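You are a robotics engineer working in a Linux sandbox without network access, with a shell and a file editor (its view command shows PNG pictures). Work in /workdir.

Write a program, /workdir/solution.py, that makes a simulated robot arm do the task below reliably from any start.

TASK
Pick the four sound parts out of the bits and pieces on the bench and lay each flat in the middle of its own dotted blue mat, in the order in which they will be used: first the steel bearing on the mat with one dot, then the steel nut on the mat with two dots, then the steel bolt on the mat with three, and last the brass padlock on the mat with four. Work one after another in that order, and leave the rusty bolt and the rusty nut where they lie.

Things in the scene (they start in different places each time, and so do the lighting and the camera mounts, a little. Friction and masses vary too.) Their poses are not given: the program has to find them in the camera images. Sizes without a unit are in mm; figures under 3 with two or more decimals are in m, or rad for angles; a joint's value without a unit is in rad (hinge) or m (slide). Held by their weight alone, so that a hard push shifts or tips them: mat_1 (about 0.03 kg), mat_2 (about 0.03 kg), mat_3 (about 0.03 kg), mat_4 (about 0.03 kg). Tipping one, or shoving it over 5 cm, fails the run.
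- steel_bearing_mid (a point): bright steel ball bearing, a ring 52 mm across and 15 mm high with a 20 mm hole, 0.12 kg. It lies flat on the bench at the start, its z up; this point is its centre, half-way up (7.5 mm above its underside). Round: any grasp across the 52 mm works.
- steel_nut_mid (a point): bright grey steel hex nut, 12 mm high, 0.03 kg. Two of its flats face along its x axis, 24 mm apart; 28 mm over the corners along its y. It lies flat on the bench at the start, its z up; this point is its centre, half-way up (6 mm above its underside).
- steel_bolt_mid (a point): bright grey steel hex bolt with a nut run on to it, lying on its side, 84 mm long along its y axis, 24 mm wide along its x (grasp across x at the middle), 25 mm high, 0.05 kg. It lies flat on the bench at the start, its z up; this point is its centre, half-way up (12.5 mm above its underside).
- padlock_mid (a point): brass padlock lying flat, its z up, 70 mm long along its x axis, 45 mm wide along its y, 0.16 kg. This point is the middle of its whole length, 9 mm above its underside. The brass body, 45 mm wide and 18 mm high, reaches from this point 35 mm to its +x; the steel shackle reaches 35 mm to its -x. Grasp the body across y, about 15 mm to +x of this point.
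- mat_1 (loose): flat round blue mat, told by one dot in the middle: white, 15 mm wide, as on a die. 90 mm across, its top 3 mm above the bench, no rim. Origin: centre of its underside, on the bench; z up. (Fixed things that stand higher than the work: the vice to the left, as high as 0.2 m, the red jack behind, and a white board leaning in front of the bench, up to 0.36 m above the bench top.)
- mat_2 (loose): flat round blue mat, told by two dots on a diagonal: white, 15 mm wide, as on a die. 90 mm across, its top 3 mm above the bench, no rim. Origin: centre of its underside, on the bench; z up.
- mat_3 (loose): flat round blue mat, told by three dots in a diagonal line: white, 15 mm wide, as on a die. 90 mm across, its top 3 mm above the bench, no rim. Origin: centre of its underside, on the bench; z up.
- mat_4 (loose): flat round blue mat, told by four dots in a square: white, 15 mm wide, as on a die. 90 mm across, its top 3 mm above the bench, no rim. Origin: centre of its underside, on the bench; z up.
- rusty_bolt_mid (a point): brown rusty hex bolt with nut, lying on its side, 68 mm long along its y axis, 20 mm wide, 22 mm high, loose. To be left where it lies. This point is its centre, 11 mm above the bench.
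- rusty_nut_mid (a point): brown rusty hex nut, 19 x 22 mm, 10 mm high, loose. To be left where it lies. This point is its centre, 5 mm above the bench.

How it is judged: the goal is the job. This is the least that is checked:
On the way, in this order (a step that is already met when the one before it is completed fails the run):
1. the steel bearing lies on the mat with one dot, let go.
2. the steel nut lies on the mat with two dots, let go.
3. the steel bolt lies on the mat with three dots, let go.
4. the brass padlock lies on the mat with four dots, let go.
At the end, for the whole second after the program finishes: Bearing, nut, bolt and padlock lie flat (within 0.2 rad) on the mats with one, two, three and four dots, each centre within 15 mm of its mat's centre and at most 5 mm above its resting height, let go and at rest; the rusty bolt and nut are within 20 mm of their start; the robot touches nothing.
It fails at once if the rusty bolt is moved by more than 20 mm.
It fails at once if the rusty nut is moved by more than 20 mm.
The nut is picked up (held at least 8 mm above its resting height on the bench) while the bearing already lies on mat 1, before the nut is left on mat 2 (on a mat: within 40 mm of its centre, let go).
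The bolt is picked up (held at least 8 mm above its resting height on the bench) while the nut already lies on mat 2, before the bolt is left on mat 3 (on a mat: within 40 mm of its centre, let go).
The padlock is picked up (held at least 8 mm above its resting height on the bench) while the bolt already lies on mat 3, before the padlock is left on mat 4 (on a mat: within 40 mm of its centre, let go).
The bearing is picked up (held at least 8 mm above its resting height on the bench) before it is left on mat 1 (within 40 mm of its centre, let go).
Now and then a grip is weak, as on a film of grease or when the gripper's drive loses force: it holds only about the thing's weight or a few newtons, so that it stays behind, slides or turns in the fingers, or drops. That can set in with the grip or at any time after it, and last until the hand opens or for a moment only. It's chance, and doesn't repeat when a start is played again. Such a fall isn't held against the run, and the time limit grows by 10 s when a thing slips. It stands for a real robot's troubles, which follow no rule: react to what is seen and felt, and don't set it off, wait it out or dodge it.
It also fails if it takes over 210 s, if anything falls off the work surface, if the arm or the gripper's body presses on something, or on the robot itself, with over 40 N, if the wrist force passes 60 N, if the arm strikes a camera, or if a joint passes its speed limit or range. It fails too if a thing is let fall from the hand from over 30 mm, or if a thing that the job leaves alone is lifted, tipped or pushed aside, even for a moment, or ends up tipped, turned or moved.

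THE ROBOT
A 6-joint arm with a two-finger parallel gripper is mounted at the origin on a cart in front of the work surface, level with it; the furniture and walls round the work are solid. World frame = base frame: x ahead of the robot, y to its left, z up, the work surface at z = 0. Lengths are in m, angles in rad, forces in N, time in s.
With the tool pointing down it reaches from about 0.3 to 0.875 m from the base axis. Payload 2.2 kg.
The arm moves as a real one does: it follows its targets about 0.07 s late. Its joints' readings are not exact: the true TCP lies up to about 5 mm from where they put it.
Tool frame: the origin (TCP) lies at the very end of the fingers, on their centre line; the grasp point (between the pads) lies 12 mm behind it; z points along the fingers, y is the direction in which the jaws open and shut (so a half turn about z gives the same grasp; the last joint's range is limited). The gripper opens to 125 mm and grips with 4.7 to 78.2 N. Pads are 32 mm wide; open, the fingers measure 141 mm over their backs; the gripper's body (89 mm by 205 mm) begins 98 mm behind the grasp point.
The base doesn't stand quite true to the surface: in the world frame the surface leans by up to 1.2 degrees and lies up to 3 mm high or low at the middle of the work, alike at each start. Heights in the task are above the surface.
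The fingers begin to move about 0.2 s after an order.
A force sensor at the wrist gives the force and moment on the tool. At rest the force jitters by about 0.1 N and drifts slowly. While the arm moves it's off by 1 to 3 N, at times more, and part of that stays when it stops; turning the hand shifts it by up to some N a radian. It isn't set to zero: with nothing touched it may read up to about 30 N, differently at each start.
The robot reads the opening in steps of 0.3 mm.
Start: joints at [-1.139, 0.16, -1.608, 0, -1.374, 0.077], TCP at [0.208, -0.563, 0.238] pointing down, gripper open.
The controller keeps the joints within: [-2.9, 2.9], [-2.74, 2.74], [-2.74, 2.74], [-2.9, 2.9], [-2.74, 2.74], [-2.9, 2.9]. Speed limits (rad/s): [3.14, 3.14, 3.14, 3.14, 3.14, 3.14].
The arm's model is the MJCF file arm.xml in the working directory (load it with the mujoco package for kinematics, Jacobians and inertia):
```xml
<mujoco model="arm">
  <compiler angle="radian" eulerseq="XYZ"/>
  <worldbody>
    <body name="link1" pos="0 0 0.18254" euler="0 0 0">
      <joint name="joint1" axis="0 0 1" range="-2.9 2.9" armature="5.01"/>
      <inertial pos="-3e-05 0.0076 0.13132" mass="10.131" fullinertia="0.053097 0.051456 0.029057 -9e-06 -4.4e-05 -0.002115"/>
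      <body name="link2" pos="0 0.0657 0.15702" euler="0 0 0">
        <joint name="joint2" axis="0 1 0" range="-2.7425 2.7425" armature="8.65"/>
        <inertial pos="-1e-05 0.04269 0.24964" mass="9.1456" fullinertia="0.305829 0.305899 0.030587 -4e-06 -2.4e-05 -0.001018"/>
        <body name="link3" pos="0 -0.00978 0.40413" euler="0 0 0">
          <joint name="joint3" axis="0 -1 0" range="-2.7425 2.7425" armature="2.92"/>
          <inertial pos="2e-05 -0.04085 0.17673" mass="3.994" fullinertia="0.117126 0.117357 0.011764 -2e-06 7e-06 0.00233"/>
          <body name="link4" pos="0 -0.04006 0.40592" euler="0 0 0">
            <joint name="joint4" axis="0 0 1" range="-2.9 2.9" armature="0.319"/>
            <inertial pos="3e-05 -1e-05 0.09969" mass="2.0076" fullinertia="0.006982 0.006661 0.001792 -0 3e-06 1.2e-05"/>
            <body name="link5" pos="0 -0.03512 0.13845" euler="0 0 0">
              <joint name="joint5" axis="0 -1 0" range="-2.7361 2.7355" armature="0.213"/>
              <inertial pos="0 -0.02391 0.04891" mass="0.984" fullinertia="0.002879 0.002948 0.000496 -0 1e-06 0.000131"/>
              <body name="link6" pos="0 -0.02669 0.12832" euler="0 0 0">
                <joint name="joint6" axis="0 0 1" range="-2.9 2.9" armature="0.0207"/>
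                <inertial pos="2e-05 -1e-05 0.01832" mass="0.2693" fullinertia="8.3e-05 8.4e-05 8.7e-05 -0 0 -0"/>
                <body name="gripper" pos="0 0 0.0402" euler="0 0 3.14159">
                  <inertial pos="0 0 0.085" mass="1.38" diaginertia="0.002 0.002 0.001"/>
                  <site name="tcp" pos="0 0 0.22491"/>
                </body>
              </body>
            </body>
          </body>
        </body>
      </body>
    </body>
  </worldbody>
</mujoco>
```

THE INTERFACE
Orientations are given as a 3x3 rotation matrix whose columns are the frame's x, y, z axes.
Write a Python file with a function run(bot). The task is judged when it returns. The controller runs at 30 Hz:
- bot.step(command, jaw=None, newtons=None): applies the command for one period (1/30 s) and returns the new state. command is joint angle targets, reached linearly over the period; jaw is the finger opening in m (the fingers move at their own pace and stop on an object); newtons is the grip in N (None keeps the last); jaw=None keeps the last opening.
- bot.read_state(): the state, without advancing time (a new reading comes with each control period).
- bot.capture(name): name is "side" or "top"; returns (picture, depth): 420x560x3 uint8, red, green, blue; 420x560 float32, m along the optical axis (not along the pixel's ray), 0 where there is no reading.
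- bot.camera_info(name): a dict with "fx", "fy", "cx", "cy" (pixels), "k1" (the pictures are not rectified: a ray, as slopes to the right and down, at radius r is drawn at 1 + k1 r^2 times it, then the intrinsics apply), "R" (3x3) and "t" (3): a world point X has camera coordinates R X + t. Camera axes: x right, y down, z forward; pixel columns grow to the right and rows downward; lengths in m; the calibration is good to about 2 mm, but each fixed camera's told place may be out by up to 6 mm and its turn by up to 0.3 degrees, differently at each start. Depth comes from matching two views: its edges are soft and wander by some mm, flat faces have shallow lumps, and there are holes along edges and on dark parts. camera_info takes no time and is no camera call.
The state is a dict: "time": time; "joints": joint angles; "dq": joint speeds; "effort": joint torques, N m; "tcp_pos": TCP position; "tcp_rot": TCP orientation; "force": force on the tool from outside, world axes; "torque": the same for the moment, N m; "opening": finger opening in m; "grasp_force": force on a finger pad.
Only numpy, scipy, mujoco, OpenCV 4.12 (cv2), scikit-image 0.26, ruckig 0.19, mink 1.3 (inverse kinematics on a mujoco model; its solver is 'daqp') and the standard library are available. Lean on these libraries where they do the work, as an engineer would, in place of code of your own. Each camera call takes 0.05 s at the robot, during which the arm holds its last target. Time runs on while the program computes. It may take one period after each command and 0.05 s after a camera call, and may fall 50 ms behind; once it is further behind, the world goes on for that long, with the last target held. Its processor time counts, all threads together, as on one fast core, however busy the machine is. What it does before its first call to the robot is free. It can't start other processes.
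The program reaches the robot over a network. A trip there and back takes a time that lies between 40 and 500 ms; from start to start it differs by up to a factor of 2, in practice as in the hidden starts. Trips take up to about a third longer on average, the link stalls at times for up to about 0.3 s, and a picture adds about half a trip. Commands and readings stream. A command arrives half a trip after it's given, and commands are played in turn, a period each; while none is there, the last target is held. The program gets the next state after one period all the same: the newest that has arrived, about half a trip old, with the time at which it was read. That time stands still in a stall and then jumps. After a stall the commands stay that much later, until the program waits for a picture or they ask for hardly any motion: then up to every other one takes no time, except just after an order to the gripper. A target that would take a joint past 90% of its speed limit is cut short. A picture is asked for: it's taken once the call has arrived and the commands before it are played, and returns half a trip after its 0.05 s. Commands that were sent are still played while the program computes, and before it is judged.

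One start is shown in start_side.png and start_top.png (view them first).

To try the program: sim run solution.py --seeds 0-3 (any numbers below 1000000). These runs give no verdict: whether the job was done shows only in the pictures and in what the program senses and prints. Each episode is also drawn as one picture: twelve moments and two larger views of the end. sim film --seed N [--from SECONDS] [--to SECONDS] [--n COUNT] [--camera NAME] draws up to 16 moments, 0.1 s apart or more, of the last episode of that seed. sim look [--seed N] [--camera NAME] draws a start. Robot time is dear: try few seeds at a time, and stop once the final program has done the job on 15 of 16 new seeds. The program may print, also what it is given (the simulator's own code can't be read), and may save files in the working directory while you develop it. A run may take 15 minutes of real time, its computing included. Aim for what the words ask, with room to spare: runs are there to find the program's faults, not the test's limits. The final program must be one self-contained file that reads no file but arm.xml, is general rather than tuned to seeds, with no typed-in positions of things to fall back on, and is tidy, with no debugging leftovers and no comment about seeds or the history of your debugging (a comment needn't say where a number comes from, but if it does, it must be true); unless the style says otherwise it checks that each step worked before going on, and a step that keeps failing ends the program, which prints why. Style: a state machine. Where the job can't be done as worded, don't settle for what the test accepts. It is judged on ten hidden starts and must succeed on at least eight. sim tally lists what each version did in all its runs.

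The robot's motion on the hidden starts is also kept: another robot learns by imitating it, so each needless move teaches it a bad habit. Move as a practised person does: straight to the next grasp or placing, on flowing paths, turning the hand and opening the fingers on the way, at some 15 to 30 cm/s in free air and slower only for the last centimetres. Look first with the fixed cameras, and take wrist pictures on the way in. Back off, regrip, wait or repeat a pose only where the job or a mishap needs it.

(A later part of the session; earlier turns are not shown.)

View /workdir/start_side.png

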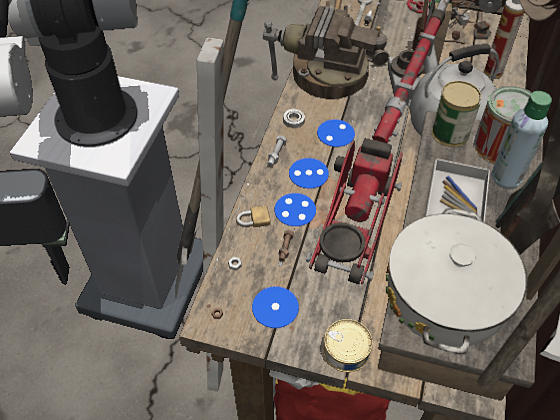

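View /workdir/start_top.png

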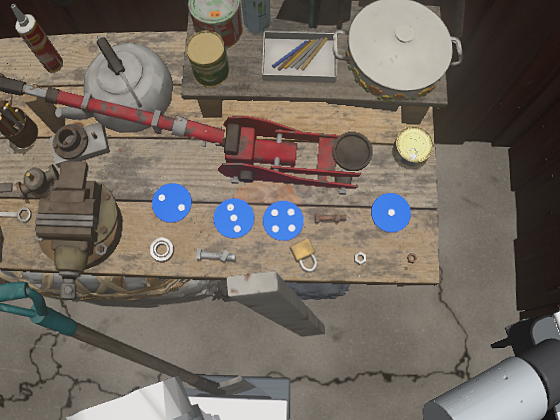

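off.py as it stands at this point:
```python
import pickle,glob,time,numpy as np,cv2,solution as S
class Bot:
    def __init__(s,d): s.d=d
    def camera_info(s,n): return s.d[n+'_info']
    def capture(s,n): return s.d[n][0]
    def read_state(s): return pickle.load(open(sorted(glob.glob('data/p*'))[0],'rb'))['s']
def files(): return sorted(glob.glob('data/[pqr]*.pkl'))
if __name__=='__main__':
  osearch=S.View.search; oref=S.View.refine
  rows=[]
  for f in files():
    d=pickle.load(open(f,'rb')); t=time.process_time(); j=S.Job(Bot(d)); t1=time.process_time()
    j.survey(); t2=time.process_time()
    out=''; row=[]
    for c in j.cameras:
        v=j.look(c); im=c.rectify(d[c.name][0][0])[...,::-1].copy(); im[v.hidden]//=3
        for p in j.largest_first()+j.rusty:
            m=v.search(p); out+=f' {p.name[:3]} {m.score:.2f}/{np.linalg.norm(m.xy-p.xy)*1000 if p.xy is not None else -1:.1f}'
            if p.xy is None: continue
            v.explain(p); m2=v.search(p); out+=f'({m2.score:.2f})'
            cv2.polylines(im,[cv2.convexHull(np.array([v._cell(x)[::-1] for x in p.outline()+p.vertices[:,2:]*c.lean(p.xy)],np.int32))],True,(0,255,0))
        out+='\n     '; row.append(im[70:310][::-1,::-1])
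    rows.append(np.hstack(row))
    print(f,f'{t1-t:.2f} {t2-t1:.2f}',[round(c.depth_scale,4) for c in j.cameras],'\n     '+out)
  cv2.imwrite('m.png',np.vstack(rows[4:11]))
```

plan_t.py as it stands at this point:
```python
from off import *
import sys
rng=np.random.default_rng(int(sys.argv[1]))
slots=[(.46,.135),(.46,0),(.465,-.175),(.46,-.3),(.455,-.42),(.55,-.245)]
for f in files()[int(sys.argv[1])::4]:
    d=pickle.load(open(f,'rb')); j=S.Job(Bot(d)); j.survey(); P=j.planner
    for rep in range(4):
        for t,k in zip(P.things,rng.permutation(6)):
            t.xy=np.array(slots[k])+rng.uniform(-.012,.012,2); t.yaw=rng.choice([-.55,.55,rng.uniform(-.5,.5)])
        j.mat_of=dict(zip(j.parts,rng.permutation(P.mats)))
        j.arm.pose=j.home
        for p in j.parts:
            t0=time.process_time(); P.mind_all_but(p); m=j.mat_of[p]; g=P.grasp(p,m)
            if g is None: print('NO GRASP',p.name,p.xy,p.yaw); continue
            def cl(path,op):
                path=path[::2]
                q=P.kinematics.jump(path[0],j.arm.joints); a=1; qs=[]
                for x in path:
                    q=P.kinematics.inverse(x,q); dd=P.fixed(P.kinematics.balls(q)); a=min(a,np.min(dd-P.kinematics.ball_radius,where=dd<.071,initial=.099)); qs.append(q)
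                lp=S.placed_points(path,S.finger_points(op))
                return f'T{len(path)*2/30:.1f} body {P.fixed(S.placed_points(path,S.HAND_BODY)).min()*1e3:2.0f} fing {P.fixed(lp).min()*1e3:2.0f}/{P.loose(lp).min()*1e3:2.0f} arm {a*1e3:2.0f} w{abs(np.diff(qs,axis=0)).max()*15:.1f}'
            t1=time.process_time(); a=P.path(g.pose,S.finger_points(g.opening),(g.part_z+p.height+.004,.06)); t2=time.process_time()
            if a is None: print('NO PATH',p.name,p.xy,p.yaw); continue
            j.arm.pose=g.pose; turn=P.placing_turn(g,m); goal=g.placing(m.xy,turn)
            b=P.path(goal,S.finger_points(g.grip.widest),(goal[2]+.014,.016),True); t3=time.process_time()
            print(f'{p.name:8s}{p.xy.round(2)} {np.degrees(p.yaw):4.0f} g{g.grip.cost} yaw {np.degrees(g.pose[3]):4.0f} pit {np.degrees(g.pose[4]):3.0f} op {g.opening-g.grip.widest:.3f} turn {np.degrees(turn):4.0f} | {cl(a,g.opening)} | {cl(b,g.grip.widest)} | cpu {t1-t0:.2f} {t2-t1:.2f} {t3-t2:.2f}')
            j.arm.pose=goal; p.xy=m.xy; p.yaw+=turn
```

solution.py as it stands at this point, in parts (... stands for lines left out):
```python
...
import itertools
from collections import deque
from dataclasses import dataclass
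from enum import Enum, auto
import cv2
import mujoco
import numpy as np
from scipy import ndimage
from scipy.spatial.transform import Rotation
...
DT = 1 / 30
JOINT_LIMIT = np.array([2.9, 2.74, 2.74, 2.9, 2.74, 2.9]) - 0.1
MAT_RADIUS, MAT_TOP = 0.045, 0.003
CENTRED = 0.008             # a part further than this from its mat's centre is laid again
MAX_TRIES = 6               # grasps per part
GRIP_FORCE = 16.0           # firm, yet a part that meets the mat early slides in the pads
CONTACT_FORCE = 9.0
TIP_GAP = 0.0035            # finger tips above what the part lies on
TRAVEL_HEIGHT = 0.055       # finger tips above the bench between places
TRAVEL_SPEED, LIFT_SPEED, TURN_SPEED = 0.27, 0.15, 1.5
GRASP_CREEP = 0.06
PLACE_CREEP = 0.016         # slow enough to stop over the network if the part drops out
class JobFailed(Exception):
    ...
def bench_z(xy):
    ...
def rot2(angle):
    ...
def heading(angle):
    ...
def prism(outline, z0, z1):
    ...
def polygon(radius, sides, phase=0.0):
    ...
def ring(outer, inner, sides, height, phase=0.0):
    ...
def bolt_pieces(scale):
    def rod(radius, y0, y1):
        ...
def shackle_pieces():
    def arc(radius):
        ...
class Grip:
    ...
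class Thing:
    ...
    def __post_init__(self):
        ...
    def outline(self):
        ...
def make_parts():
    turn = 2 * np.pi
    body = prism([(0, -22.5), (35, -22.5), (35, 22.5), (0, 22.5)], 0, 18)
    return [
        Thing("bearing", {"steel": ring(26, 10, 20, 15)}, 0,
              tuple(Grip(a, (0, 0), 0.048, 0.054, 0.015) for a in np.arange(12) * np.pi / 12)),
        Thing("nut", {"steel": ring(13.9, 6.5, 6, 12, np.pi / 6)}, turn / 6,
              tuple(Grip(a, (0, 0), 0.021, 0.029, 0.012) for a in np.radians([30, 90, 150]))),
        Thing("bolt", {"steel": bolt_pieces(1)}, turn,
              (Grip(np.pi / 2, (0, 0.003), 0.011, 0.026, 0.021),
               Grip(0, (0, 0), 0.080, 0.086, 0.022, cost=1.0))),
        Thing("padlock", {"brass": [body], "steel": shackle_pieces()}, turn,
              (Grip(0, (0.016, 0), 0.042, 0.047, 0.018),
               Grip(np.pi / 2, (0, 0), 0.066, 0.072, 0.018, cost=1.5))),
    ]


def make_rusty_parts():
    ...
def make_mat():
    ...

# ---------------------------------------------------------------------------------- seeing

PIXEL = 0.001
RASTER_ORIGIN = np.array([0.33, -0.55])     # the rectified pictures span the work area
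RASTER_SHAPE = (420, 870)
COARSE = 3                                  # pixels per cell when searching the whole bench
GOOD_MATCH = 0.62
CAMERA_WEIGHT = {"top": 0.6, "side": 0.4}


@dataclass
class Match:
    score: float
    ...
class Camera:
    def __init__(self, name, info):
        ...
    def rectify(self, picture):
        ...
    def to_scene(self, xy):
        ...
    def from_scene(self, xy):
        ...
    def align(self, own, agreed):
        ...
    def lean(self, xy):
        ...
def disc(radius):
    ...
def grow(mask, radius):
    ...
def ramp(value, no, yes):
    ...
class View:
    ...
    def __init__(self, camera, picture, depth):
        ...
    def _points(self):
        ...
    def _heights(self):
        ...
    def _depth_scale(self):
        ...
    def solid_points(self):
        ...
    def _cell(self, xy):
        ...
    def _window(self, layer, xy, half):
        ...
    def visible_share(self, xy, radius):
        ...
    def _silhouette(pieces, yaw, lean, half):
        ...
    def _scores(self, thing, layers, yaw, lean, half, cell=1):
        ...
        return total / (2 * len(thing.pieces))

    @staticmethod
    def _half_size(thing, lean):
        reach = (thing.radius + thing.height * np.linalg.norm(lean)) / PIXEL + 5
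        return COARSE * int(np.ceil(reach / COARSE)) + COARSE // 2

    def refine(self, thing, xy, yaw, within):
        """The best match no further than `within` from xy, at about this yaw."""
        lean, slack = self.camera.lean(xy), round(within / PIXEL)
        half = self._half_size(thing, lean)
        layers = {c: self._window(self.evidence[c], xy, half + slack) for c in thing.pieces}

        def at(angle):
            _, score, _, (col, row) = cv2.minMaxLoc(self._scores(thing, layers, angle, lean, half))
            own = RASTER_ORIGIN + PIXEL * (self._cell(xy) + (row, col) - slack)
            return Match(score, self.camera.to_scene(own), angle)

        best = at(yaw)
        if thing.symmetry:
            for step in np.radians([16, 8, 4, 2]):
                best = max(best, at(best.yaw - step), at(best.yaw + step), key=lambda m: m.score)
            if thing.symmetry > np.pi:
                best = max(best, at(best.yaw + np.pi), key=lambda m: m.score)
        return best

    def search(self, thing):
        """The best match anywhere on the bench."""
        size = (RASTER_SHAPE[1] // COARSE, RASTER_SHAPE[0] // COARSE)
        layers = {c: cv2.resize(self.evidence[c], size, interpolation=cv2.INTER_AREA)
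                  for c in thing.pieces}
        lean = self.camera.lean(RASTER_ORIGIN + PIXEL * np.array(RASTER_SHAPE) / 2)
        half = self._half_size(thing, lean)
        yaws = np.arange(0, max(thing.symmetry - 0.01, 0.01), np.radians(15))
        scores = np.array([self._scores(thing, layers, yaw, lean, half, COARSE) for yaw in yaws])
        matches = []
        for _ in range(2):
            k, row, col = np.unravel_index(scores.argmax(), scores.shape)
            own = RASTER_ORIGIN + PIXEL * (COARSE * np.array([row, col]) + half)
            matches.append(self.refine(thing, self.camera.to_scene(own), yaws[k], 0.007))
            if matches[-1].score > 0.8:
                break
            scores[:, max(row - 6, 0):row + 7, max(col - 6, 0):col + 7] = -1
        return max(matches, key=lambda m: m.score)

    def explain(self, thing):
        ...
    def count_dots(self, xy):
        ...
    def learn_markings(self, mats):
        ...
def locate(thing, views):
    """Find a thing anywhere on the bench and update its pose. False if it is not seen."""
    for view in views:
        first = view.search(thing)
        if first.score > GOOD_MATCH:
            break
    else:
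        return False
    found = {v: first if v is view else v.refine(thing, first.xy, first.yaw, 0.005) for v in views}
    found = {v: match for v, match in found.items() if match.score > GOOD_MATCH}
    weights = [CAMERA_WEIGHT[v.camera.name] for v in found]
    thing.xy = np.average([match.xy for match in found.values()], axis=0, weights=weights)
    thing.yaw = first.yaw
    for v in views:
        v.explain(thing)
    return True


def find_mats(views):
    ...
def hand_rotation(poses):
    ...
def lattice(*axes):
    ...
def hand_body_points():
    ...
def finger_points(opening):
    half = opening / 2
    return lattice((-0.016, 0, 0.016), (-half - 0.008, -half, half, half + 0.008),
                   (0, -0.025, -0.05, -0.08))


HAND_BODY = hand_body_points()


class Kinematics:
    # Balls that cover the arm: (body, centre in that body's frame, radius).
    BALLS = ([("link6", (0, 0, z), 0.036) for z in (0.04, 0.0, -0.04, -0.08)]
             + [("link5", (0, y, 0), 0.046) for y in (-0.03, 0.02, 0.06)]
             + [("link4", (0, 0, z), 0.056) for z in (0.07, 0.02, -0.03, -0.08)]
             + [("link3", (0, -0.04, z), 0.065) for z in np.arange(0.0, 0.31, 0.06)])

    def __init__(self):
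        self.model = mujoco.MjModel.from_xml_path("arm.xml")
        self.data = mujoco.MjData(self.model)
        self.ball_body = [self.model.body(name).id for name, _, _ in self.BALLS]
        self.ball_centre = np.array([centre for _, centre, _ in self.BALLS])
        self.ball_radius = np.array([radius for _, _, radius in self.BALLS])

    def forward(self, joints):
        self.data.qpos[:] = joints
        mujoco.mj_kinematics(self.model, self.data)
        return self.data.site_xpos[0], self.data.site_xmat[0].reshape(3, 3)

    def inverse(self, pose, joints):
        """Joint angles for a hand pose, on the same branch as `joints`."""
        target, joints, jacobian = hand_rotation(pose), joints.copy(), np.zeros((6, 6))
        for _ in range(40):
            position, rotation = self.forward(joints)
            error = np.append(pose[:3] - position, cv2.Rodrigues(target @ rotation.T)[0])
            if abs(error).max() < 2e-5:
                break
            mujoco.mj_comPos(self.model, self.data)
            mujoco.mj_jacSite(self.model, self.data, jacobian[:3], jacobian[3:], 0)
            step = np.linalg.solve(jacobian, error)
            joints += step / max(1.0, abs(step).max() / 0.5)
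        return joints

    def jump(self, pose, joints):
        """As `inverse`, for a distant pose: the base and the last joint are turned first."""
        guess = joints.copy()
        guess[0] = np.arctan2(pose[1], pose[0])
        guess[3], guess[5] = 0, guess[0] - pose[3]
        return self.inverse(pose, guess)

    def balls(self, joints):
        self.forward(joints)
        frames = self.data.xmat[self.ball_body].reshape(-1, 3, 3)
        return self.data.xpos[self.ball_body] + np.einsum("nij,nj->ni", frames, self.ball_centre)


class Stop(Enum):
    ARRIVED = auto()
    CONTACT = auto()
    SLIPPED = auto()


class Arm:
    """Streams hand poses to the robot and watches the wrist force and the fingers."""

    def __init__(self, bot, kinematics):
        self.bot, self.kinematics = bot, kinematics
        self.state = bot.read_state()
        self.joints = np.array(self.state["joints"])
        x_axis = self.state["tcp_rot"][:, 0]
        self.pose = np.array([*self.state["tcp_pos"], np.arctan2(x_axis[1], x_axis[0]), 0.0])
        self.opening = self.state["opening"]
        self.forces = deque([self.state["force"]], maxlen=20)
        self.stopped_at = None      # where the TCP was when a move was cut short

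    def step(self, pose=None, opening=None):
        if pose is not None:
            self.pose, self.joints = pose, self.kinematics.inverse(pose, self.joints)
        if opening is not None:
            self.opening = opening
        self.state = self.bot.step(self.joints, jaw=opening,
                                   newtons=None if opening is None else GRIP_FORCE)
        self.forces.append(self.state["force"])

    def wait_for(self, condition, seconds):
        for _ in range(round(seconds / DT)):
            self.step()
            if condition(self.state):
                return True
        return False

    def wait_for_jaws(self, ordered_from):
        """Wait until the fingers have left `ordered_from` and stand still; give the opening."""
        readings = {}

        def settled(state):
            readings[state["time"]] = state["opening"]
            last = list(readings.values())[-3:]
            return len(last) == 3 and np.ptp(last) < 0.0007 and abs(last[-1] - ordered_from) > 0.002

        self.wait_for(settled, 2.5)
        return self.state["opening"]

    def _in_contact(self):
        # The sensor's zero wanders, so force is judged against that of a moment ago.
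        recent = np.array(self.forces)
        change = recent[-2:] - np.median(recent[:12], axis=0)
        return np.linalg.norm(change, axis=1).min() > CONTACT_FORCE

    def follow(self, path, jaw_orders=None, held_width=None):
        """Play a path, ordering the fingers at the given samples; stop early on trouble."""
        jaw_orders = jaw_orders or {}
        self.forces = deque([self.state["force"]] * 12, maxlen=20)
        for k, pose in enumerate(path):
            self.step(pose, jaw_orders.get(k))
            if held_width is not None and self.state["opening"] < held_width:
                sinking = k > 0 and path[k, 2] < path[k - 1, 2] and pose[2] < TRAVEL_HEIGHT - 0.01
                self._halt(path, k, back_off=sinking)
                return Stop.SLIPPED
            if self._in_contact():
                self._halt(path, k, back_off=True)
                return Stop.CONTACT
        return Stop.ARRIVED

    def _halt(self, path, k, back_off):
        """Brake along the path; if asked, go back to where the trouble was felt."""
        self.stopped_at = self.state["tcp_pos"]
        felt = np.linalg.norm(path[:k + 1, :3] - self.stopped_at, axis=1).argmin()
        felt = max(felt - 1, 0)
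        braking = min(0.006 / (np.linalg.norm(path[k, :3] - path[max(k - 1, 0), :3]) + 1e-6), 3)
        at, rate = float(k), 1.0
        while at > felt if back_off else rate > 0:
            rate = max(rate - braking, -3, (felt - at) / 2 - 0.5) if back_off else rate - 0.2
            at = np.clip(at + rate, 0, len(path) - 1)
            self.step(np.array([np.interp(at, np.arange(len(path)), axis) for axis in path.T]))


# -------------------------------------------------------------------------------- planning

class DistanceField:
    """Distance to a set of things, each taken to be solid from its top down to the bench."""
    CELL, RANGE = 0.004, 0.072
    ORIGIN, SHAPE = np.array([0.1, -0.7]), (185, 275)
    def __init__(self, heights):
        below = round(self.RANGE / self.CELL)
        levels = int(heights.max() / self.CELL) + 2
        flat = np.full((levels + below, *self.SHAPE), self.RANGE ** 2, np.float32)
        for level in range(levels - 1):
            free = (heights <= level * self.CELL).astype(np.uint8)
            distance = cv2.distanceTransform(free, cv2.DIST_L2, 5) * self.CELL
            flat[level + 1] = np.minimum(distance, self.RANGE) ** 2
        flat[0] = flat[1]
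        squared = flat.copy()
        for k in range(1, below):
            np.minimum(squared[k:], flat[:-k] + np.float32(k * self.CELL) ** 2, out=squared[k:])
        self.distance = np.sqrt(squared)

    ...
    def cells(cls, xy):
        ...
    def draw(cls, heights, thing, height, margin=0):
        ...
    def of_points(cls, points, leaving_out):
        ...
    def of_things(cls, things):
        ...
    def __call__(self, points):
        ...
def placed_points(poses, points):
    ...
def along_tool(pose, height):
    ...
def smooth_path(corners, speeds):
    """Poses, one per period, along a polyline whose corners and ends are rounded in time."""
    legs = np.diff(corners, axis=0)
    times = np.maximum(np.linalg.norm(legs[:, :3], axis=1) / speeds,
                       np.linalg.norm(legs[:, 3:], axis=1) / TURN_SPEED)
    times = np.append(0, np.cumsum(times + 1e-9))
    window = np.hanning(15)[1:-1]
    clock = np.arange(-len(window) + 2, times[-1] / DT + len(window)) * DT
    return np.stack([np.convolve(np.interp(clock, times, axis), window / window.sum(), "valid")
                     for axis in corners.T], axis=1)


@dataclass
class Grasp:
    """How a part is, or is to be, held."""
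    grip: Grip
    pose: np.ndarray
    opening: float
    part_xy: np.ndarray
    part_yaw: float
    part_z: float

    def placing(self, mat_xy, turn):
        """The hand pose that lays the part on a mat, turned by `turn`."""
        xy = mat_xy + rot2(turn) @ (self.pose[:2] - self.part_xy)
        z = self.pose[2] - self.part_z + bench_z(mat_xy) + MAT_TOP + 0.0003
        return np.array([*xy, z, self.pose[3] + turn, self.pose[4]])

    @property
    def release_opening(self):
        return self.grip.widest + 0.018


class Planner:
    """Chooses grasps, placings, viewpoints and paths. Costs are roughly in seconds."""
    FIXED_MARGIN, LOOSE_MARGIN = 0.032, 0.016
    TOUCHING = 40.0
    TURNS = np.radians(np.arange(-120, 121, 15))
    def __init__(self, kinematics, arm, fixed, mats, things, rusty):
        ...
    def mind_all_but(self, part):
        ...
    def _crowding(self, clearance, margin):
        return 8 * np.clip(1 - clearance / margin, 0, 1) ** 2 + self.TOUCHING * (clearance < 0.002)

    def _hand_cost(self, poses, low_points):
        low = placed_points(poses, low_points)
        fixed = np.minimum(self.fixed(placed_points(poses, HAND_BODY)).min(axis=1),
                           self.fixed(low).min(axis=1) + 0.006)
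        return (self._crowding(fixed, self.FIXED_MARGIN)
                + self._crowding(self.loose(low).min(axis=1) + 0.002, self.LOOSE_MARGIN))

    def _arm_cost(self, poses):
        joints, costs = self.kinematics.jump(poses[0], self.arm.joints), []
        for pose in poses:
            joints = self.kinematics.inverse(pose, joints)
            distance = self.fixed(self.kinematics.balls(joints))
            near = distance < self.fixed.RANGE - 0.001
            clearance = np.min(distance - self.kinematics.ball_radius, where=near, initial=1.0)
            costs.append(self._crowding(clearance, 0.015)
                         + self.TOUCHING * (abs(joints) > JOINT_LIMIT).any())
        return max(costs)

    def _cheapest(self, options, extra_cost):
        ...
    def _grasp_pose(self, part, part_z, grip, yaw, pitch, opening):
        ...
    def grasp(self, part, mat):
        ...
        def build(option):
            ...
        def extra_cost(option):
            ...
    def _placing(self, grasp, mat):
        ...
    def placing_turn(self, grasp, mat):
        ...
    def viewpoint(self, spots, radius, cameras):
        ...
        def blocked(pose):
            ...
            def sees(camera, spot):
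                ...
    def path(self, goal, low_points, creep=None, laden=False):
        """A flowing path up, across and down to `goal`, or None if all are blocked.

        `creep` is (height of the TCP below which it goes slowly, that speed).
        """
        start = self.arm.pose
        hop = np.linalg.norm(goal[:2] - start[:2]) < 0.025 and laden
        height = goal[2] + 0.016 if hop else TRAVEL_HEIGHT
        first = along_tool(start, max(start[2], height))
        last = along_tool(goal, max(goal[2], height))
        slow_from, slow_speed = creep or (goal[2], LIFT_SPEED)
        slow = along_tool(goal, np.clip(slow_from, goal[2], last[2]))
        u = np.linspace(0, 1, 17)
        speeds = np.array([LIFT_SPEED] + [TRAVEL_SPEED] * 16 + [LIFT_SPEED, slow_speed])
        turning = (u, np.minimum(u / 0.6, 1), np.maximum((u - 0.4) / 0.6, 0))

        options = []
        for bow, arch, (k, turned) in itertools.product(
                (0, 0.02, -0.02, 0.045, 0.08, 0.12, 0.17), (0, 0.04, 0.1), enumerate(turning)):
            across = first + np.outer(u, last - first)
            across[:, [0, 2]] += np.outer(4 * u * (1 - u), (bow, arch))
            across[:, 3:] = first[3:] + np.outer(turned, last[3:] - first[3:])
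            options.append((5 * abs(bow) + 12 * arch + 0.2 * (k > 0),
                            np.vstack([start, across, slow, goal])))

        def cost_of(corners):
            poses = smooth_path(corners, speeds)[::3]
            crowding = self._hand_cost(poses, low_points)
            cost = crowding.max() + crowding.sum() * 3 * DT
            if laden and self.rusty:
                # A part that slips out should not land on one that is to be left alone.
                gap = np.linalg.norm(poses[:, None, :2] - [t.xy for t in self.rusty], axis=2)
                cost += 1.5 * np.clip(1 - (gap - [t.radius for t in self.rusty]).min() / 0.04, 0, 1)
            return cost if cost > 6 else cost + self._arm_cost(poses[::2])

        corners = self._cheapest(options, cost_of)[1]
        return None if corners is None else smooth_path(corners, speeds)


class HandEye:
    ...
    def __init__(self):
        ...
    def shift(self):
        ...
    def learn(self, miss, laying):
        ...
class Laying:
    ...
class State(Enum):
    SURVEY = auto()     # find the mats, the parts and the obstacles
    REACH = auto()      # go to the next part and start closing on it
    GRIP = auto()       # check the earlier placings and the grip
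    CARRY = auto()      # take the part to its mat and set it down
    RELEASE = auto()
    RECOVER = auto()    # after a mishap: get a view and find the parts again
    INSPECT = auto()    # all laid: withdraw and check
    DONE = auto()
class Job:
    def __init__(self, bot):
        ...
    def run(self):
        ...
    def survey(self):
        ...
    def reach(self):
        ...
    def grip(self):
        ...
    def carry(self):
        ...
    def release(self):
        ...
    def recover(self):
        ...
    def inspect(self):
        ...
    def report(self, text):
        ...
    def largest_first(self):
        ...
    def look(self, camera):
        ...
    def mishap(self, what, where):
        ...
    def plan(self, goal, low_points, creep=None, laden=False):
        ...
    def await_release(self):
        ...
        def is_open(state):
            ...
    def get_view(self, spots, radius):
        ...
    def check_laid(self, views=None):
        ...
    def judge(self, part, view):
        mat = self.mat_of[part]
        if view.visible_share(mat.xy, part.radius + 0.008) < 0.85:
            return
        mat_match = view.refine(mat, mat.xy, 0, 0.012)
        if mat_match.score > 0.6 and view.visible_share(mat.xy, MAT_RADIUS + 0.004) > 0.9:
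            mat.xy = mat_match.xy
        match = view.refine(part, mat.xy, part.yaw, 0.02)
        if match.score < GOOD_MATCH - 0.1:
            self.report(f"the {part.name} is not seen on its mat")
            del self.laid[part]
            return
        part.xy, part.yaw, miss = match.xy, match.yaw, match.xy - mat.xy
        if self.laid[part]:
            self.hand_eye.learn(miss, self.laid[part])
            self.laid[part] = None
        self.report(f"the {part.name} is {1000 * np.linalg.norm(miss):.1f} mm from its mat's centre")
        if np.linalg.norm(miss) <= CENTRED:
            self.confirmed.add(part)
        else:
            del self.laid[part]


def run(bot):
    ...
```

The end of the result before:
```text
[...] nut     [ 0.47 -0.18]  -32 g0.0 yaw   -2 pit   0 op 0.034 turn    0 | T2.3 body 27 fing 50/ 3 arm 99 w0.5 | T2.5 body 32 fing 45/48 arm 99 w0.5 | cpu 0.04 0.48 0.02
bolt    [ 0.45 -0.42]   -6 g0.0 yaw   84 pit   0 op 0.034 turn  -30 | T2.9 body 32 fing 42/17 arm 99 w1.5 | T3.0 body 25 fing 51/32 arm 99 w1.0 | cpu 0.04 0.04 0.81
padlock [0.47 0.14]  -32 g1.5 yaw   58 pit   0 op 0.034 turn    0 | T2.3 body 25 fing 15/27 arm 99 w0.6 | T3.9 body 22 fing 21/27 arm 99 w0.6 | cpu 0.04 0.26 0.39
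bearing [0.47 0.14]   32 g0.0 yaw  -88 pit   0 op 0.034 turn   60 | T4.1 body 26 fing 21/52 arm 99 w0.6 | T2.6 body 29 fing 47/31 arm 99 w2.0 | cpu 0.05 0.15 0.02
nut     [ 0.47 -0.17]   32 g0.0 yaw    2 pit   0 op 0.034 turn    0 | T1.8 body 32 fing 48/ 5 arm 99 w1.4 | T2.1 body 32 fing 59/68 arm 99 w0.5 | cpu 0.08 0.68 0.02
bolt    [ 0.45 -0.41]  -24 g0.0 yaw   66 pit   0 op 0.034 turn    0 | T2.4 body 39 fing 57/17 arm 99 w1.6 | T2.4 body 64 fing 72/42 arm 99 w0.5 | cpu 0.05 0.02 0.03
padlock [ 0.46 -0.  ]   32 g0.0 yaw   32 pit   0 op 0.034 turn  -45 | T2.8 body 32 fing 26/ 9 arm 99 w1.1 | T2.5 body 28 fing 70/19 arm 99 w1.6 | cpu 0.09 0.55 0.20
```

```bash
cd /workdir; python - <<'E'
s=open('solution.py').read()
def rep(a,b):
    global s
    assert s.count(a)==1,a
    s=s.replace(a,b)
rep('GOOD_MATCH = 0.62','GOOD_MATCH = 0.55')
rep('GOOD_MATCH - 0.1','GOOD_MATCH - 0.05')
rep('matches[-1].score > 0.8','matches[-1].score > 0.7')
rep('''    def refine(self, thing, xy, yaw, within):
        """The best match no further than `within` from xy, at about this yaw."""''','''    def refine(self, thing, xy, yaw, within, may_turn=True):
        """The best match no further than `within` from xy, at or near this yaw."""''')
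rep('''        if thing.symmetry:
            for step''','''        if thing.symmetry and may_turn:
            for step''')
rep('''    found = {v: first if v is view else v.refine(thing, first.xy, first.yaw, 0.005) for v in views}
''','''    found = {v: first if v is view else v.refine(thing, first.xy, first.yaw, 0.005, False)
             for v in views}
''')
rep('''    CELL, RANGE = 0.004, 0.072
    ORIGIN, SHAPE = np.array([0.1, -0.7]), (185, 275)''','''    CELL, RANGE = 0.004, 0.072
    ORIGIN, SHAPE = np.array([0.24, -0.6]), (140, 240)''')
rep('for k in range(1, below):','for k in (1, 2, 3, 4, 6, 8, 11, 14):')
rep('''    FIXED_MARGIN, LOOSE_MARGIN = 0.032, 0.016''','''    BODY_MARGIN, FINGER_MARGIN, ARM_MARGIN = 0.03, 0.02, 0.015''')
rep('''        return 8 * np.clip(1 - clearance / margin, 0, 1) ** 2 + self.TOUCHING * (clearance < 0.002)
''','''        return (8 * np.clip(1 - clearance / margin, 0, 1) ** 2
                + 25 * np.clip(1 - clearance / (0.3 * margin), 0, 2) ** 2)
''')
rep('''        fixed = np.minimum(self.fixed(placed_points(poses, HAND_BODY)).min(axis=1),
                           self.fixed(low).min(axis=1) + 0.006)
        return (self._crowding(fixed, self.FIXED_MARGIN)
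                + self._crowding(self.loose(low).min(axis=1) + 0.002, self.LOOSE_MARGIN))
''','''        body = self.fixed(placed_points(poses, HAND_BODY)).min(axis=1)
        fingers = np.minimum(self.fixed(low), self.loose(low) + 0.002).min(axis=1)
        return self._crowding(body, self.BODY_MARGIN) + self._crowding(fingers, self.FINGER_MARGIN)
''')
rep('self._crowding(clearance, 0.015)','self._crowding(clearance, self.ARM_MARGIN)')
rep('TOUCHING = 40.0','TOUCHING = 30.0')
rep('''            poses = smooth_path(corners, speeds)[::3]
            crowding = self._hand_cost(poses, low_points)
            cost = crowding.max() + crowding.sum() * 3 * DT
''','''            poses = corners[1:-2]
            cost = max(self._hand_cost(poses, low_points).max() - unavoidable, 0)
''')
rep('''        def cost_of(corners):''','''        unavoidable = self._hand_cost(np.array([first, last]), low_points).max()

        def cost_of(corners):''')
rep('''                cost += 1.5 * np.clip(1 - (gap - [t.radius for t in self.rusty]).min() / 0.04, 0, 1)
''','''                cost += np.clip(1 - (gap - [t.radius for t in self.rusty]).min() / 0.04, 0, 1)
''')
rep("        u = np.linspace(0, 1, 17)\n        speeds = np.array([LIFT_SPEED] + [TRAVEL_SPEED] * 16 +","        u = np.linspace(0, 1, 25)\n        speeds = np.array([LIFT_SPEED] + [TRAVEL_SPEED] * 24 +")
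rep('self._arm_cost(poses[::2])','self._arm_cost(poses[::3])')
rep('0.022, cost=1.0','0.022, cost=2.5')
rep('''               Grip(np.pi / 2, (0, 0), 0.066, 0.072, 0.018, cost=1.5))),''','''               Grip(0, (0.008, 0), 0.042, 0.047, 0.018, cost=1.2),
               Grip(np.pi / 2, (0, 0), 0.066, 0.072, 0.018, cost=2.5))),''')
open('solution.py','w').write(s)
E
sed -i 's/lp=S.placed_points(path,S.finger_points(op))/lp=S.placed_points(path[8:],S.finger_points(op))/' plan_t.py
for i in 0 1 2 3; do OMP_NUM_THREADS=1 python plan_t.py $i > pl$i.txt 2>&1 & done; wait;  grep -h -e NO -e Error pl?.txt; cat pl?.txt | wc -l;  grep -hE 'g[12]\.|pit +-?[1-9]|body ( .|1[0-7])|fing +[0-9]/|/ [0-9] arm|arm [ -2]|cpu.* (0\.[5-9]|1\.)' pl?.txt
cat > a5.py <<'E'
from off import *
ims=[]
for f in files()[:4]:
    j=S.Job(Bot(pickle.load(open(f,'rb')))); t=time.process_time(); j.survey(); print(time.process_time()-t); D=j.planner.fixed.distance
    H=(D<1e-4).sum(0)*.004
    ims.append(cv2.resize(cv2.applyColorMap((np.sqrt(H/.4)*255).astype(np.uint8),cv2.COLORMAP_JET)[::-1,::-1],None,fx=3,fy=3,interpolation=0))
cv2.imwrite('h.png',np.vstack([np.hstack(ims[:2]),np.hstack(ims[2:])]))
E
python a5.py
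```

View /workdir/h.png

```text
NO GRASP padlock [ 0.55732132 -0.2338719 ] 0.55
NO GRASP padlock [ 0.55399305 -0.24922611] 0.55
240
bolt    [ 0.54 -0.24]  -27 g2.5 yaw  -27 pit   0 op 0.034 turn   30 | T2.6 body 29 fing 29/38 arm 99 w0.5 | T2.4 body 30 fing 32/57 arm 99 w1.3 | cpu 0.04 0.04 0.02
nut     [0.46 0.13]   -1 g0.0 yaw   29 pit  -8 op 0.034 turn  -15 | T1.9 body 27 fing 45/32 arm 99 w0.6 | T2.5 body 29 fing 72/72 arm 99 w0.7 | cpu 0.07 0.02 0.15
padlock [ 0.54 -0.23]   32 g1.2 yaw   32 pit -16 op 0.034 turn  -15 | T2.1 body 29 fing 12/27 arm 99 w2.2 | T2.3 body 23 fing 38/39 arm 99 w1.3 | cpu 0.15 0.04 0.03
bolt    [ 0.54 -0.24]   24 g0.0 yaw  -66 pit  -8 op 0.034 turn   45 | T2.1 body 25 fing 23/38 arm 99 w0.8 | T2.4 body 25 fing 55/72 arm 99 w1.4 | cpu 0.03 0.02 0.02
padlock [0.47 0.12]  -32 g0.0 yaw  148 pit  -8 op 0.034 turn -120 | T3.2 body 22 fing 24/26 arm 99 w1.6 | T3.3 body 22 fing 72/60 arm 99 w1.7 | cpu 0.16 0.03 0.03
bolt    [ 0.45 -0.17]    1 g2.5 yaw    1 pit   8 op 0.034 turn   30 | T2.4 body 28 fing 60/44 arm 99 w1.3 | T2.3 body 18 fing 17/16 arm 99 w1.0 | cpu 0.05 0.01 0.01
bolt    [ 0.46 -0.01]   32 g2.5 yaw   32 pit   0 op 0.034 turn  -15 | T2.8 body 30 fing 20/51 arm 99 w1.0 | T2.5 body 26 fing 58/72 arm 99 w0.7 | cpu 0.02 0.09 0.02
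padlock [ 0.55 -0.25]   28 g1.2 yaw   28 pit -16 op 0.034 turn    0 | T2.5 body 26 fing  6/23 arm 99 w1.3 | T2.7 body 26 fing 28/32 arm 99 w0.6 | cpu 0.08 0.07 0.05
nut     [0.47 0.14]    4 g0.0 yaw   34 pit  -8 op 0.034 turn  -15 | T1.9 body 30 fing 50/32 arm 99 w0.5 | T2.9 body 29 fing 41/22 arm 99 w0.6 | cpu 0.04 0.01 0.01
padlock [ 0.48 -0.17]   32 g0.0 yaw   32 pit   8 op 0.034 turn    0 | T2.3 body 24 fing 27/28 arm 99 w0.7 | T2.7 body 25 fing 52/37 arm 99 w0.7 | cpu 0.03 0.01 0.11
bolt    [ 0.47 -0.18]  -32 g2.5 yaw  -32 pit   0 op 0.034 turn   45 | T1.7 body 33 fing 59/10 arm 99 w1.2 | T2.7 body 33 fing 40/34 arm 99 w1.3 | cpu 0.16 0.02 0.04
padlock [0.47 0.13]  -24 g2.5 yaw   66 pit   0 op 0.034 turn   90 | T3.2 body 28 fing 31/24 arm 99 w0.6 | T2.9 body 27 fing 68/72 arm 99 w1.6 | cpu 0.09 0.02 0.02
bearing [0.45 0.14]  -17 g0.0 yaw  -92 pit   0 op 0.034 turn   45 | T4.1 body 16 fing 34/53 arm 99 w0.7 | T2.4 body 24 fing 63/72 arm 99 w1.7 | cpu 0.06 0.12 0.02
padlock [ 0.55 -0.24]   24 g1.2 yaw   24 pit  -8 op 0.034 turn    0 | T2.1 body 25 fing  7/27 arm 99 w2.0 | T2.3 body 25 fing 35/50 arm 99 w0.5 | cpu 0.05 0.01 0.01
nut     [ 0.46 -0.17]  -21 g0.0 yaw    9 pit   8 op 0.034 turn    0 | T2.3 body 25 fing 64/33 arm 99 w1.2 | T2.1 body 30 fing 49/72 arm 99 w0.5 | cpu 0.04 0.02 0.02
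bolt    [ 0.46 -0.01]   32 g2.5 yaw   32 pit   0 op 0.034 turn    0 | T1.9 body 36 fing 59/44 arm 99 w0.6 | T3.4 body 42 fing 24/44 arm 99 w0.5 | cpu 0.20 0.03 0.05
bolt    [ 0.45 -0.42]   -6 g0.0 yaw   84 pit   0 op 0.034 turn  -30 | T2.9 body 32 fing 42/32 arm 99 w1.5 | T3.0 body 28 fing 51/32 arm 99 w1.0 | cpu 0.03 0.04 0.53
padlock [0.47 0.14]  -32 g2.5 yaw   58 pit   0 op 0.034 turn    0 | T2.3 body 28 fing 21/30 arm 99 w0.6 | T3.9 body 22 fing 21/30 arm 99 w0.6 | cpu 0.05 0.02 0.39
padlock [ 0.46 -0.  ]   32 g1.2 yaw   32 pit   0 op 0.034 turn  -45 | T2.8 body 28 fing 28/16 arm 99 w1.1 | T2.5 body 26 fing 69/35 arm 99 w1.7 | cpu 0.09 0.06 0.05
bolt    [ 0.47 -0.18]   17 g0.0 yaw  107 pit  -8 op 0.034 turn  -90 | T3.7 body 23 fing 33/39 arm 99 w1.8 | T3.3 body 23 fing 28/21 arm 99 w1.9 | cpu 0.05 0.16 0.05
padlock [ 0.46 -0.  ]   32 g0.0 yaw   32 pit   0 op 0.024 turn   45 | T1.5 body 38 fing 56/ 2 arm 99 w0.5 | T2.5 body 22 fing 26/24 arm 99 w1.8 | cpu 0.04 0.01 0.01
padlock [0.45 0.  ]  -32 g0.0 yaw  148 pit  -8 op 0.034 turn  -45 | T3.3 body 20 fing 35/14 arm 99 w1.6 | T3.4 body 20 fing 24/24 arm 99 w0.5 | cpu 0.09 0.10 0.04
nut     [ 0.45 -0.17]  -32 g0.0 yaw   -2 pit   8 op 0.034 turn  -90 | T1.8 body 33 fing 56/32 arm 99 w1.3 | T2.9 body 28 fing 40/33 arm 99 w1.4 | cpu 0.10 0.02 0.03
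bolt    [ 0.55 -0.25]  -32 g2.5 yaw  -32 pit   0 op 0.024 turn    0 | T2.3 body 23 fing 11/26 arm 99 w1.3 | T2.7 body 23 fing 19/34 arm 99 w0.5 | cpu 0.14 0.04 0.02
padlock [ 0.45 -0.18]   32 g0.0 yaw -148 pit -16 op 0.034 turn  120 | T2.6 body 27 fing 18/25 arm 99 w1.6 | T3.4 body 13 fing 35/37 arm 99 w1.9 | cpu 0.22 0.06 0.06
bolt    [ 0.54 -0.25]   -5 g2.5 yaw   -5 pit   0 op 0.034 turn    0 | T1.9 body 46 fing 39/44 arm 99 w1.0 | T2.3 body 29 fing 43/50 arm 99 w0.4 | cpu 0.04 0.02 0.03
padlock [0.46 0.13]   32 g0.0 yaw   32 pit -16 op 0.034 turn  -30 | T2.3 body 28 fing 27/25 arm 99 w0.5 | T2.6 body 28 fing 24/30 arm 99 w0.5 | cpu 0.07 0.02 0.03
bolt    [ 0.54 -0.25]  -32 g2.5 yaw  -32 pit   0 op 0.034 turn    0 | T2.1 body 31 fing 24/18 arm 99 w0.5 | T3.2 body 29 fing 19/37 arm 99 w0.5 | cpu 0.04 0.02 0.03
padlock [0.46 0.14]  -32 g2.5 yaw   58 pit   0 op 0.034 turn    0 | T2.7 body 28 fing 49/33 arm 99 w1.5 | T3.9 body 31 fing 18/40 arm 99 w0.5 | cpu 0.06 0.20 0.10
bolt    [ 0.46 -0.16]  -32 g2.5 yaw  -32 pit   0 op 0.034 turn    0 | T1.7 body 18 fing 51/27 arm 99 w1.3 | T2.5 body 18 fing 33/42 arm 99 w0.5 | cpu 0.04 0.01 0.02
padlock [ 0.56 -0.25]    1 g0.0 yaw    1 pit  -8 op 0.034 turn    0 | T2.7 body 25 fing 14/28 arm 99 w0.5 | T2.3 body 31 fing 22/39 arm 99 w0.5 | cpu 0.04 0.02 0.01
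bolt    [ 0.54 -0.25]   32 g0.0 yaw  -58 pit  -8 op 0.034 turn   45 | T2.7 body 22 fing 18/36 arm 99 w0.8 | T2.5 body 22 fing 36/60 arm 99 w2.2 | cpu 0.04 0.01 0.01
bolt    [ 0.55 -0.25]  -32 g2.5 yaw  -32 pit   0 op 0.034 turn  -15 | T2.7 body 22 fing 16/32 arm 99 w1.7 | T3.3 body 22 fing 23/32 arm 99 w0.7 | cpu 0.04 0.02 0.02
padlock [ 0.46 -0.01]  -32 g0.0 yaw  -32 pit  16 op 0.034 turn  -45 | T1.8 body 22 fing 68/20 arm 99 w1.2 | T3.4 body 22 fing 18/32 arm 99 w0.5 | cpu 0.05 0.01 0.10
bearing [ 0.45 -0.01]  -32 g0.0 yaw -107 pit   0 op 0.034 turn   60 | T3.6 body 12 fing 51/72 arm 99 w0.9 | T2.5 body 33 fing 72/41 arm 99 w1.2 | cpu 0.06 0.18 0.01
bearing [ 0.46 -0.01]  -32 g0.0 yaw -107 pit   0 op 0.034 turn    0 | T3.6 body 21 fing 41/72 arm 99 w0.9 | T3.4 body 14 fing 12/32 arm 99 w0.5 | cpu 0.03 0.15 0.18
bolt    [ 0.47 -0.18]  -32 g2.5 yaw  -32 pit   0 op 0.034 turn   45 | T1.7 body 30 fing 59/10 arm 99 w1.2 | T2.8 body 30 fing 42/32 arm 99 w1.2 | cpu 0.06 0.01 0.01
padlock [ 0.46 -0.29]   -8 g0.0 yaw   -8 pit  -8 op 0.034 turn    0 | T1.8 body 37 fing 58/24 arm 99 w1.0 | T2.9 body 36 fing 26/44 arm 99 w0.6 | cpu 0.02 0.01 0.01
bolt    [ 0.47 -0.18]   -4 g2.5 yaw   -4 pit   0 op 0.034 turn   15 | T2.5 body 28 fing 41/32 arm 99 w0.5 | T2.8 body 31 fing 37/41 arm 99 w0.7 | cpu 0.04 0.01 0.01
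padlock [ 0.45 -0.42]   27 g0.0 yaw   27 pit  -8 op 0.034 turn  -30 | T1.7 body 34 fing 60/24 arm 99 w1.3 | T3.4 body 32 fing 24/34 arm 99 w1.0 | cpu 0.03 0.01 0.02
bolt    [0.46 0.01]   32 g0.0 yaw  -58 pit   0 op 0.034 turn   60 | T1.7 body 16 fing 59/46 arm 99 w1.6 | T2.7 body 16 fing 32/20 arm 99 w1.9 | cpu 0.08 0.01 0.03
padlock [ 0.47 -0.17]   -0 g1.2 yaw   -0 pit   0 op 0.034 turn   15 | T1.5 body 38 fing 67/10 arm 99 w0.5 | T2.8 body 30 fing 45/25 arm 99 w0.7 | cpu 0.04 0.01 0.13
padlock [ 0.54 -0.25]   32 g1.2 yaw   32 pit  -8 op 0.034 turn    0 | T3.1 body 24 fing 14/27 arm 99 w1.2 | T2.3 body 24 fing 37/58 arm 99 w0.5 | cpu 0.07 0.05 0.01
padlock [0.46 0.12]   -6 g2.5 yaw   84 pit   0 op 0.034 turn  -90 | T2.1 body 27 fing 50/18 arm 99 w1.4 | T2.9 body 31 fing 40/30 arm 99 w1.2 | cpu 0.04 0.10 0.02
bolt    [0.45 0.01]   32 g0.0 yaw  -58 pit -16 op 0.034 turn   45 | T1.9 body 22 fing 72/44 arm 99 w1.0 | T3.7 body 18 fing 15/47 arm 99 w1.8 | cpu 0.07 0.01 0.16
padlock [ 0.45 -0.42]  -32 g0.0 yaw  -32 pit  -8 op 0.034 turn   30 | T1.7 body 34 fing 72/23 arm 99 w0.8 | T3.0 body 30 fing 35/30 arm 99 w0.5 | cpu 0.03 0.01 0.19
bolt    [0.47 0.01]  -13 g0.0 yaw   77 pit   0 op 0.034 turn    0 | T2.3 body 35 fing 49/39 arm 99 w1.4 | T3.5 body 17 fing 15/41 arm 99 w0.5 | cpu 0.01 0.01 0.19
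bolt    [ 0.45 -0.01]   32 g2.5 yaw   32 pit   0 op 0.034 turn  -15 | T1.9 body 39 fing 70/31 arm 99 w1.4 | T2.5 body 24 fing 60/47 arm 99 w0.7 | cpu 0.04 0.01 0.01
bolt    [ 0.46 -0.18]  -32 g2.5 yaw  -32 pit   8 op 0.034 turn    0 | T1.7 body 32 fing 54/22 arm 99 w1.0 | T3.0 body 26 fing 53/34 arm 99 w0.5 | cpu 0.04 0.01 0.02
bolt    [0.45 0.01]   32 g2.5 yaw   32 pit   0 op 0.034 turn    0 | T2.0 body 26 fing 50/27 arm 99 w0.7 | T3.5 body 38 fing 24/33 arm 99 w0.5 | cpu 0.08 0.01 0.02
padlock [ 0.46 -0.18]   32 g0.0 yaw -148 pit  -8 op 0.034 turn   90 | T3.7 body 26 fing 29/24 arm 99 w1.7 | T3.0 body 26 fing 56/34 arm 99 w0.9 | cpu 0.06 0.03 0.01
padlock [0.46 0.14]  -32 g2.5 yaw   58 pit   0 op 0.034 turn  -60 | T1.9 body 25 fing 45/31 arm 99 w1.2 | T2.6 body 27 fing 37/36 arm 99 w0.9 | cpu 0.09 0.05 0.02
bolt    [ 0.45 -0.01]   32 g2.5 yaw   32 pit   0 op 0.034 turn  -45 | T2.9 body 29 fing 17/32 arm 99 w1.2 | T2.4 body 30 fing 48/26 arm 99 w1.4 | cpu 0.12 0.11 0.03
bolt    [ 0.55 -0.25]  -32 g2.5 yaw  -32 pit   0 op 0.034 turn   45 | T2.5 body 24 fing 13/32 arm 99 w1.7 | T2.4 body 27 fing 28/66 arm 99 w1.8 | cpu 0.02 0.02 0.02
padlock [0.47 0.01]   32 g2.5 yaw  -58 pit   0 op 0.034 turn   15 | T2.9 body 15 fing 11/21 arm 99 w1.2 | T2.5 body 21 fing 64/40 arm 99 w0.6 | cpu 0.12 0.12 0.01
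padlock [ 0.46 -0.17]   32 g0.0 yaw   32 pit  16 op 0.034 turn   15 | T2.3 body 20 fing 26/23 arm 99 w0.6 | T2.8 body 20 fing 32/38 arm 99 w0.6 | cpu 0.08 0.02 0.11
padlock [0.46 0.01]   32 g1.2 yaw   32 pit   0 op 0.034 turn  -15 | T2.1 body 25 fing 72/13 arm 99 w1.7 | T2.5 body 29 fing 43/36 arm 99 w0.5 | cpu 0.10 0.01 0.01
bolt    [0.47 0.14]   32 g0.0 yaw  122 pit  -8 op 0.034 turn  -15 | T2.5 body 25 fing 42/50 arm 99 w1.6 | T3.9 body 25 fing 35/32 arm 99 w0.6 | cpu 0.03 0.14 0.02
padlock [0.46 0.01]   26 g1.2 yaw   26 pit   0 op 0.034 turn    0 | T1.9 body 27 fing 66/15 arm 99 w0.6 | T3.4 body 38 fing 39/37 arm 99 w0.6 | cpu 0.03 0.01 0.01
bolt    [0.46 0.14]   32 g0.0 yaw  122 pit  -8 op 0.034 turn  -30 | T2.7 body 25 fing 35/44 arm 99 w1.4 | T3.9 body 25 fing 30/34 arm 99 w0.5 | cpu 0.03 0.01 0.03
bolt    [ 0.47 -0.18]  -32 g2.5 yaw  -32 pit   0 op 0.034 turn   45 | T1.9 body 31 fing 61/24 arm 99 w0.5 | T2.7 body 31 fing 49/32 arm 99 w1.3 | cpu 0.05 0.02 0.03
bolt    [ 0.55 -0.23]  -32 g2.5 yaw  -32 pit   0 op 0.024 turn    0 | T1.9 body 30 fing 12/ 4 arm 99 w1.8 | T2.7 body 27 fing 23/32 arm 99 w0.5 | cpu 0.08 0.02 0.04
bolt    [0.46 0.13]   32 g0.0 yaw  122 pit  -8 op 0.034 turn  -90 | T2.6 body 31 fing 42/37 arm 99 w1.3 | T2.9 body 29 fing 69/72 arm 99 w1.6 | cpu 0.06 0.01 0.02
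padlock [ 0.46 -0.18]   32 g0.0 yaw   32 pit  16 op 0.024 turn   15 | T2.3 body 26 fing 33/15 arm 99 w0.4 | T2.7 body 19 fing 22/27 arm 99 w0.6 | cpu 0.10 0.01 0.17
bolt    [ 0.45 -0.  ]   32 g2.5 yaw   32 pit   0 op 0.034 turn  -15 | T2.9 body 27 fing 37/30 arm 99 w0.6 | T2.5 body 29 fing 62/32 arm 99 w0.7 | cpu 0.04 0.01 0.01
bolt    [ 0.46 -0.18]   32 g0.0 yaw  -58 pit  16 op 0.034 turn  -30 | T2.5 body 20 fing 31/44 arm 99 w0.7 | T2.8 body 28 fing 69/64 arm 99 w0.7 | cpu 0.05 0.27 0.07
padlock [ 0.45 -0.  ]  -32 g0.0 yaw  148 pit  -8 op 0.034 turn -120 | T4.1 body 19 fing 12/35 arm 99 w1.4 | T3.3 body 24 fing 26/33 arm 99 w1.4 | cpu 0.22 0.45 0.07
bolt    [ 0.46 -0.17]   10 g2.5 yaw   10 pit   8 op 0.034 turn  -30 | T1.7 body 25 fing 21/56 arm 99 w1.4 | T2.5 body 24 fing 42/39 arm 99 w1.2 | cpu 0.04 0.01 0.02
nut     [ 0.46 -0.17]   -2 g0.0 yaw  -32 pit   8 op 0.034 turn   15 | T2.3 body 29 fing 56/34 arm 99 w0.9 | T2.5 body 25 fing 38/47 arm 99 w0.5 | cpu 0.04 0.03 0.02
1.1971615820000001
0.9450437140000001
0.7507075990000001
0.8769865250000004
```

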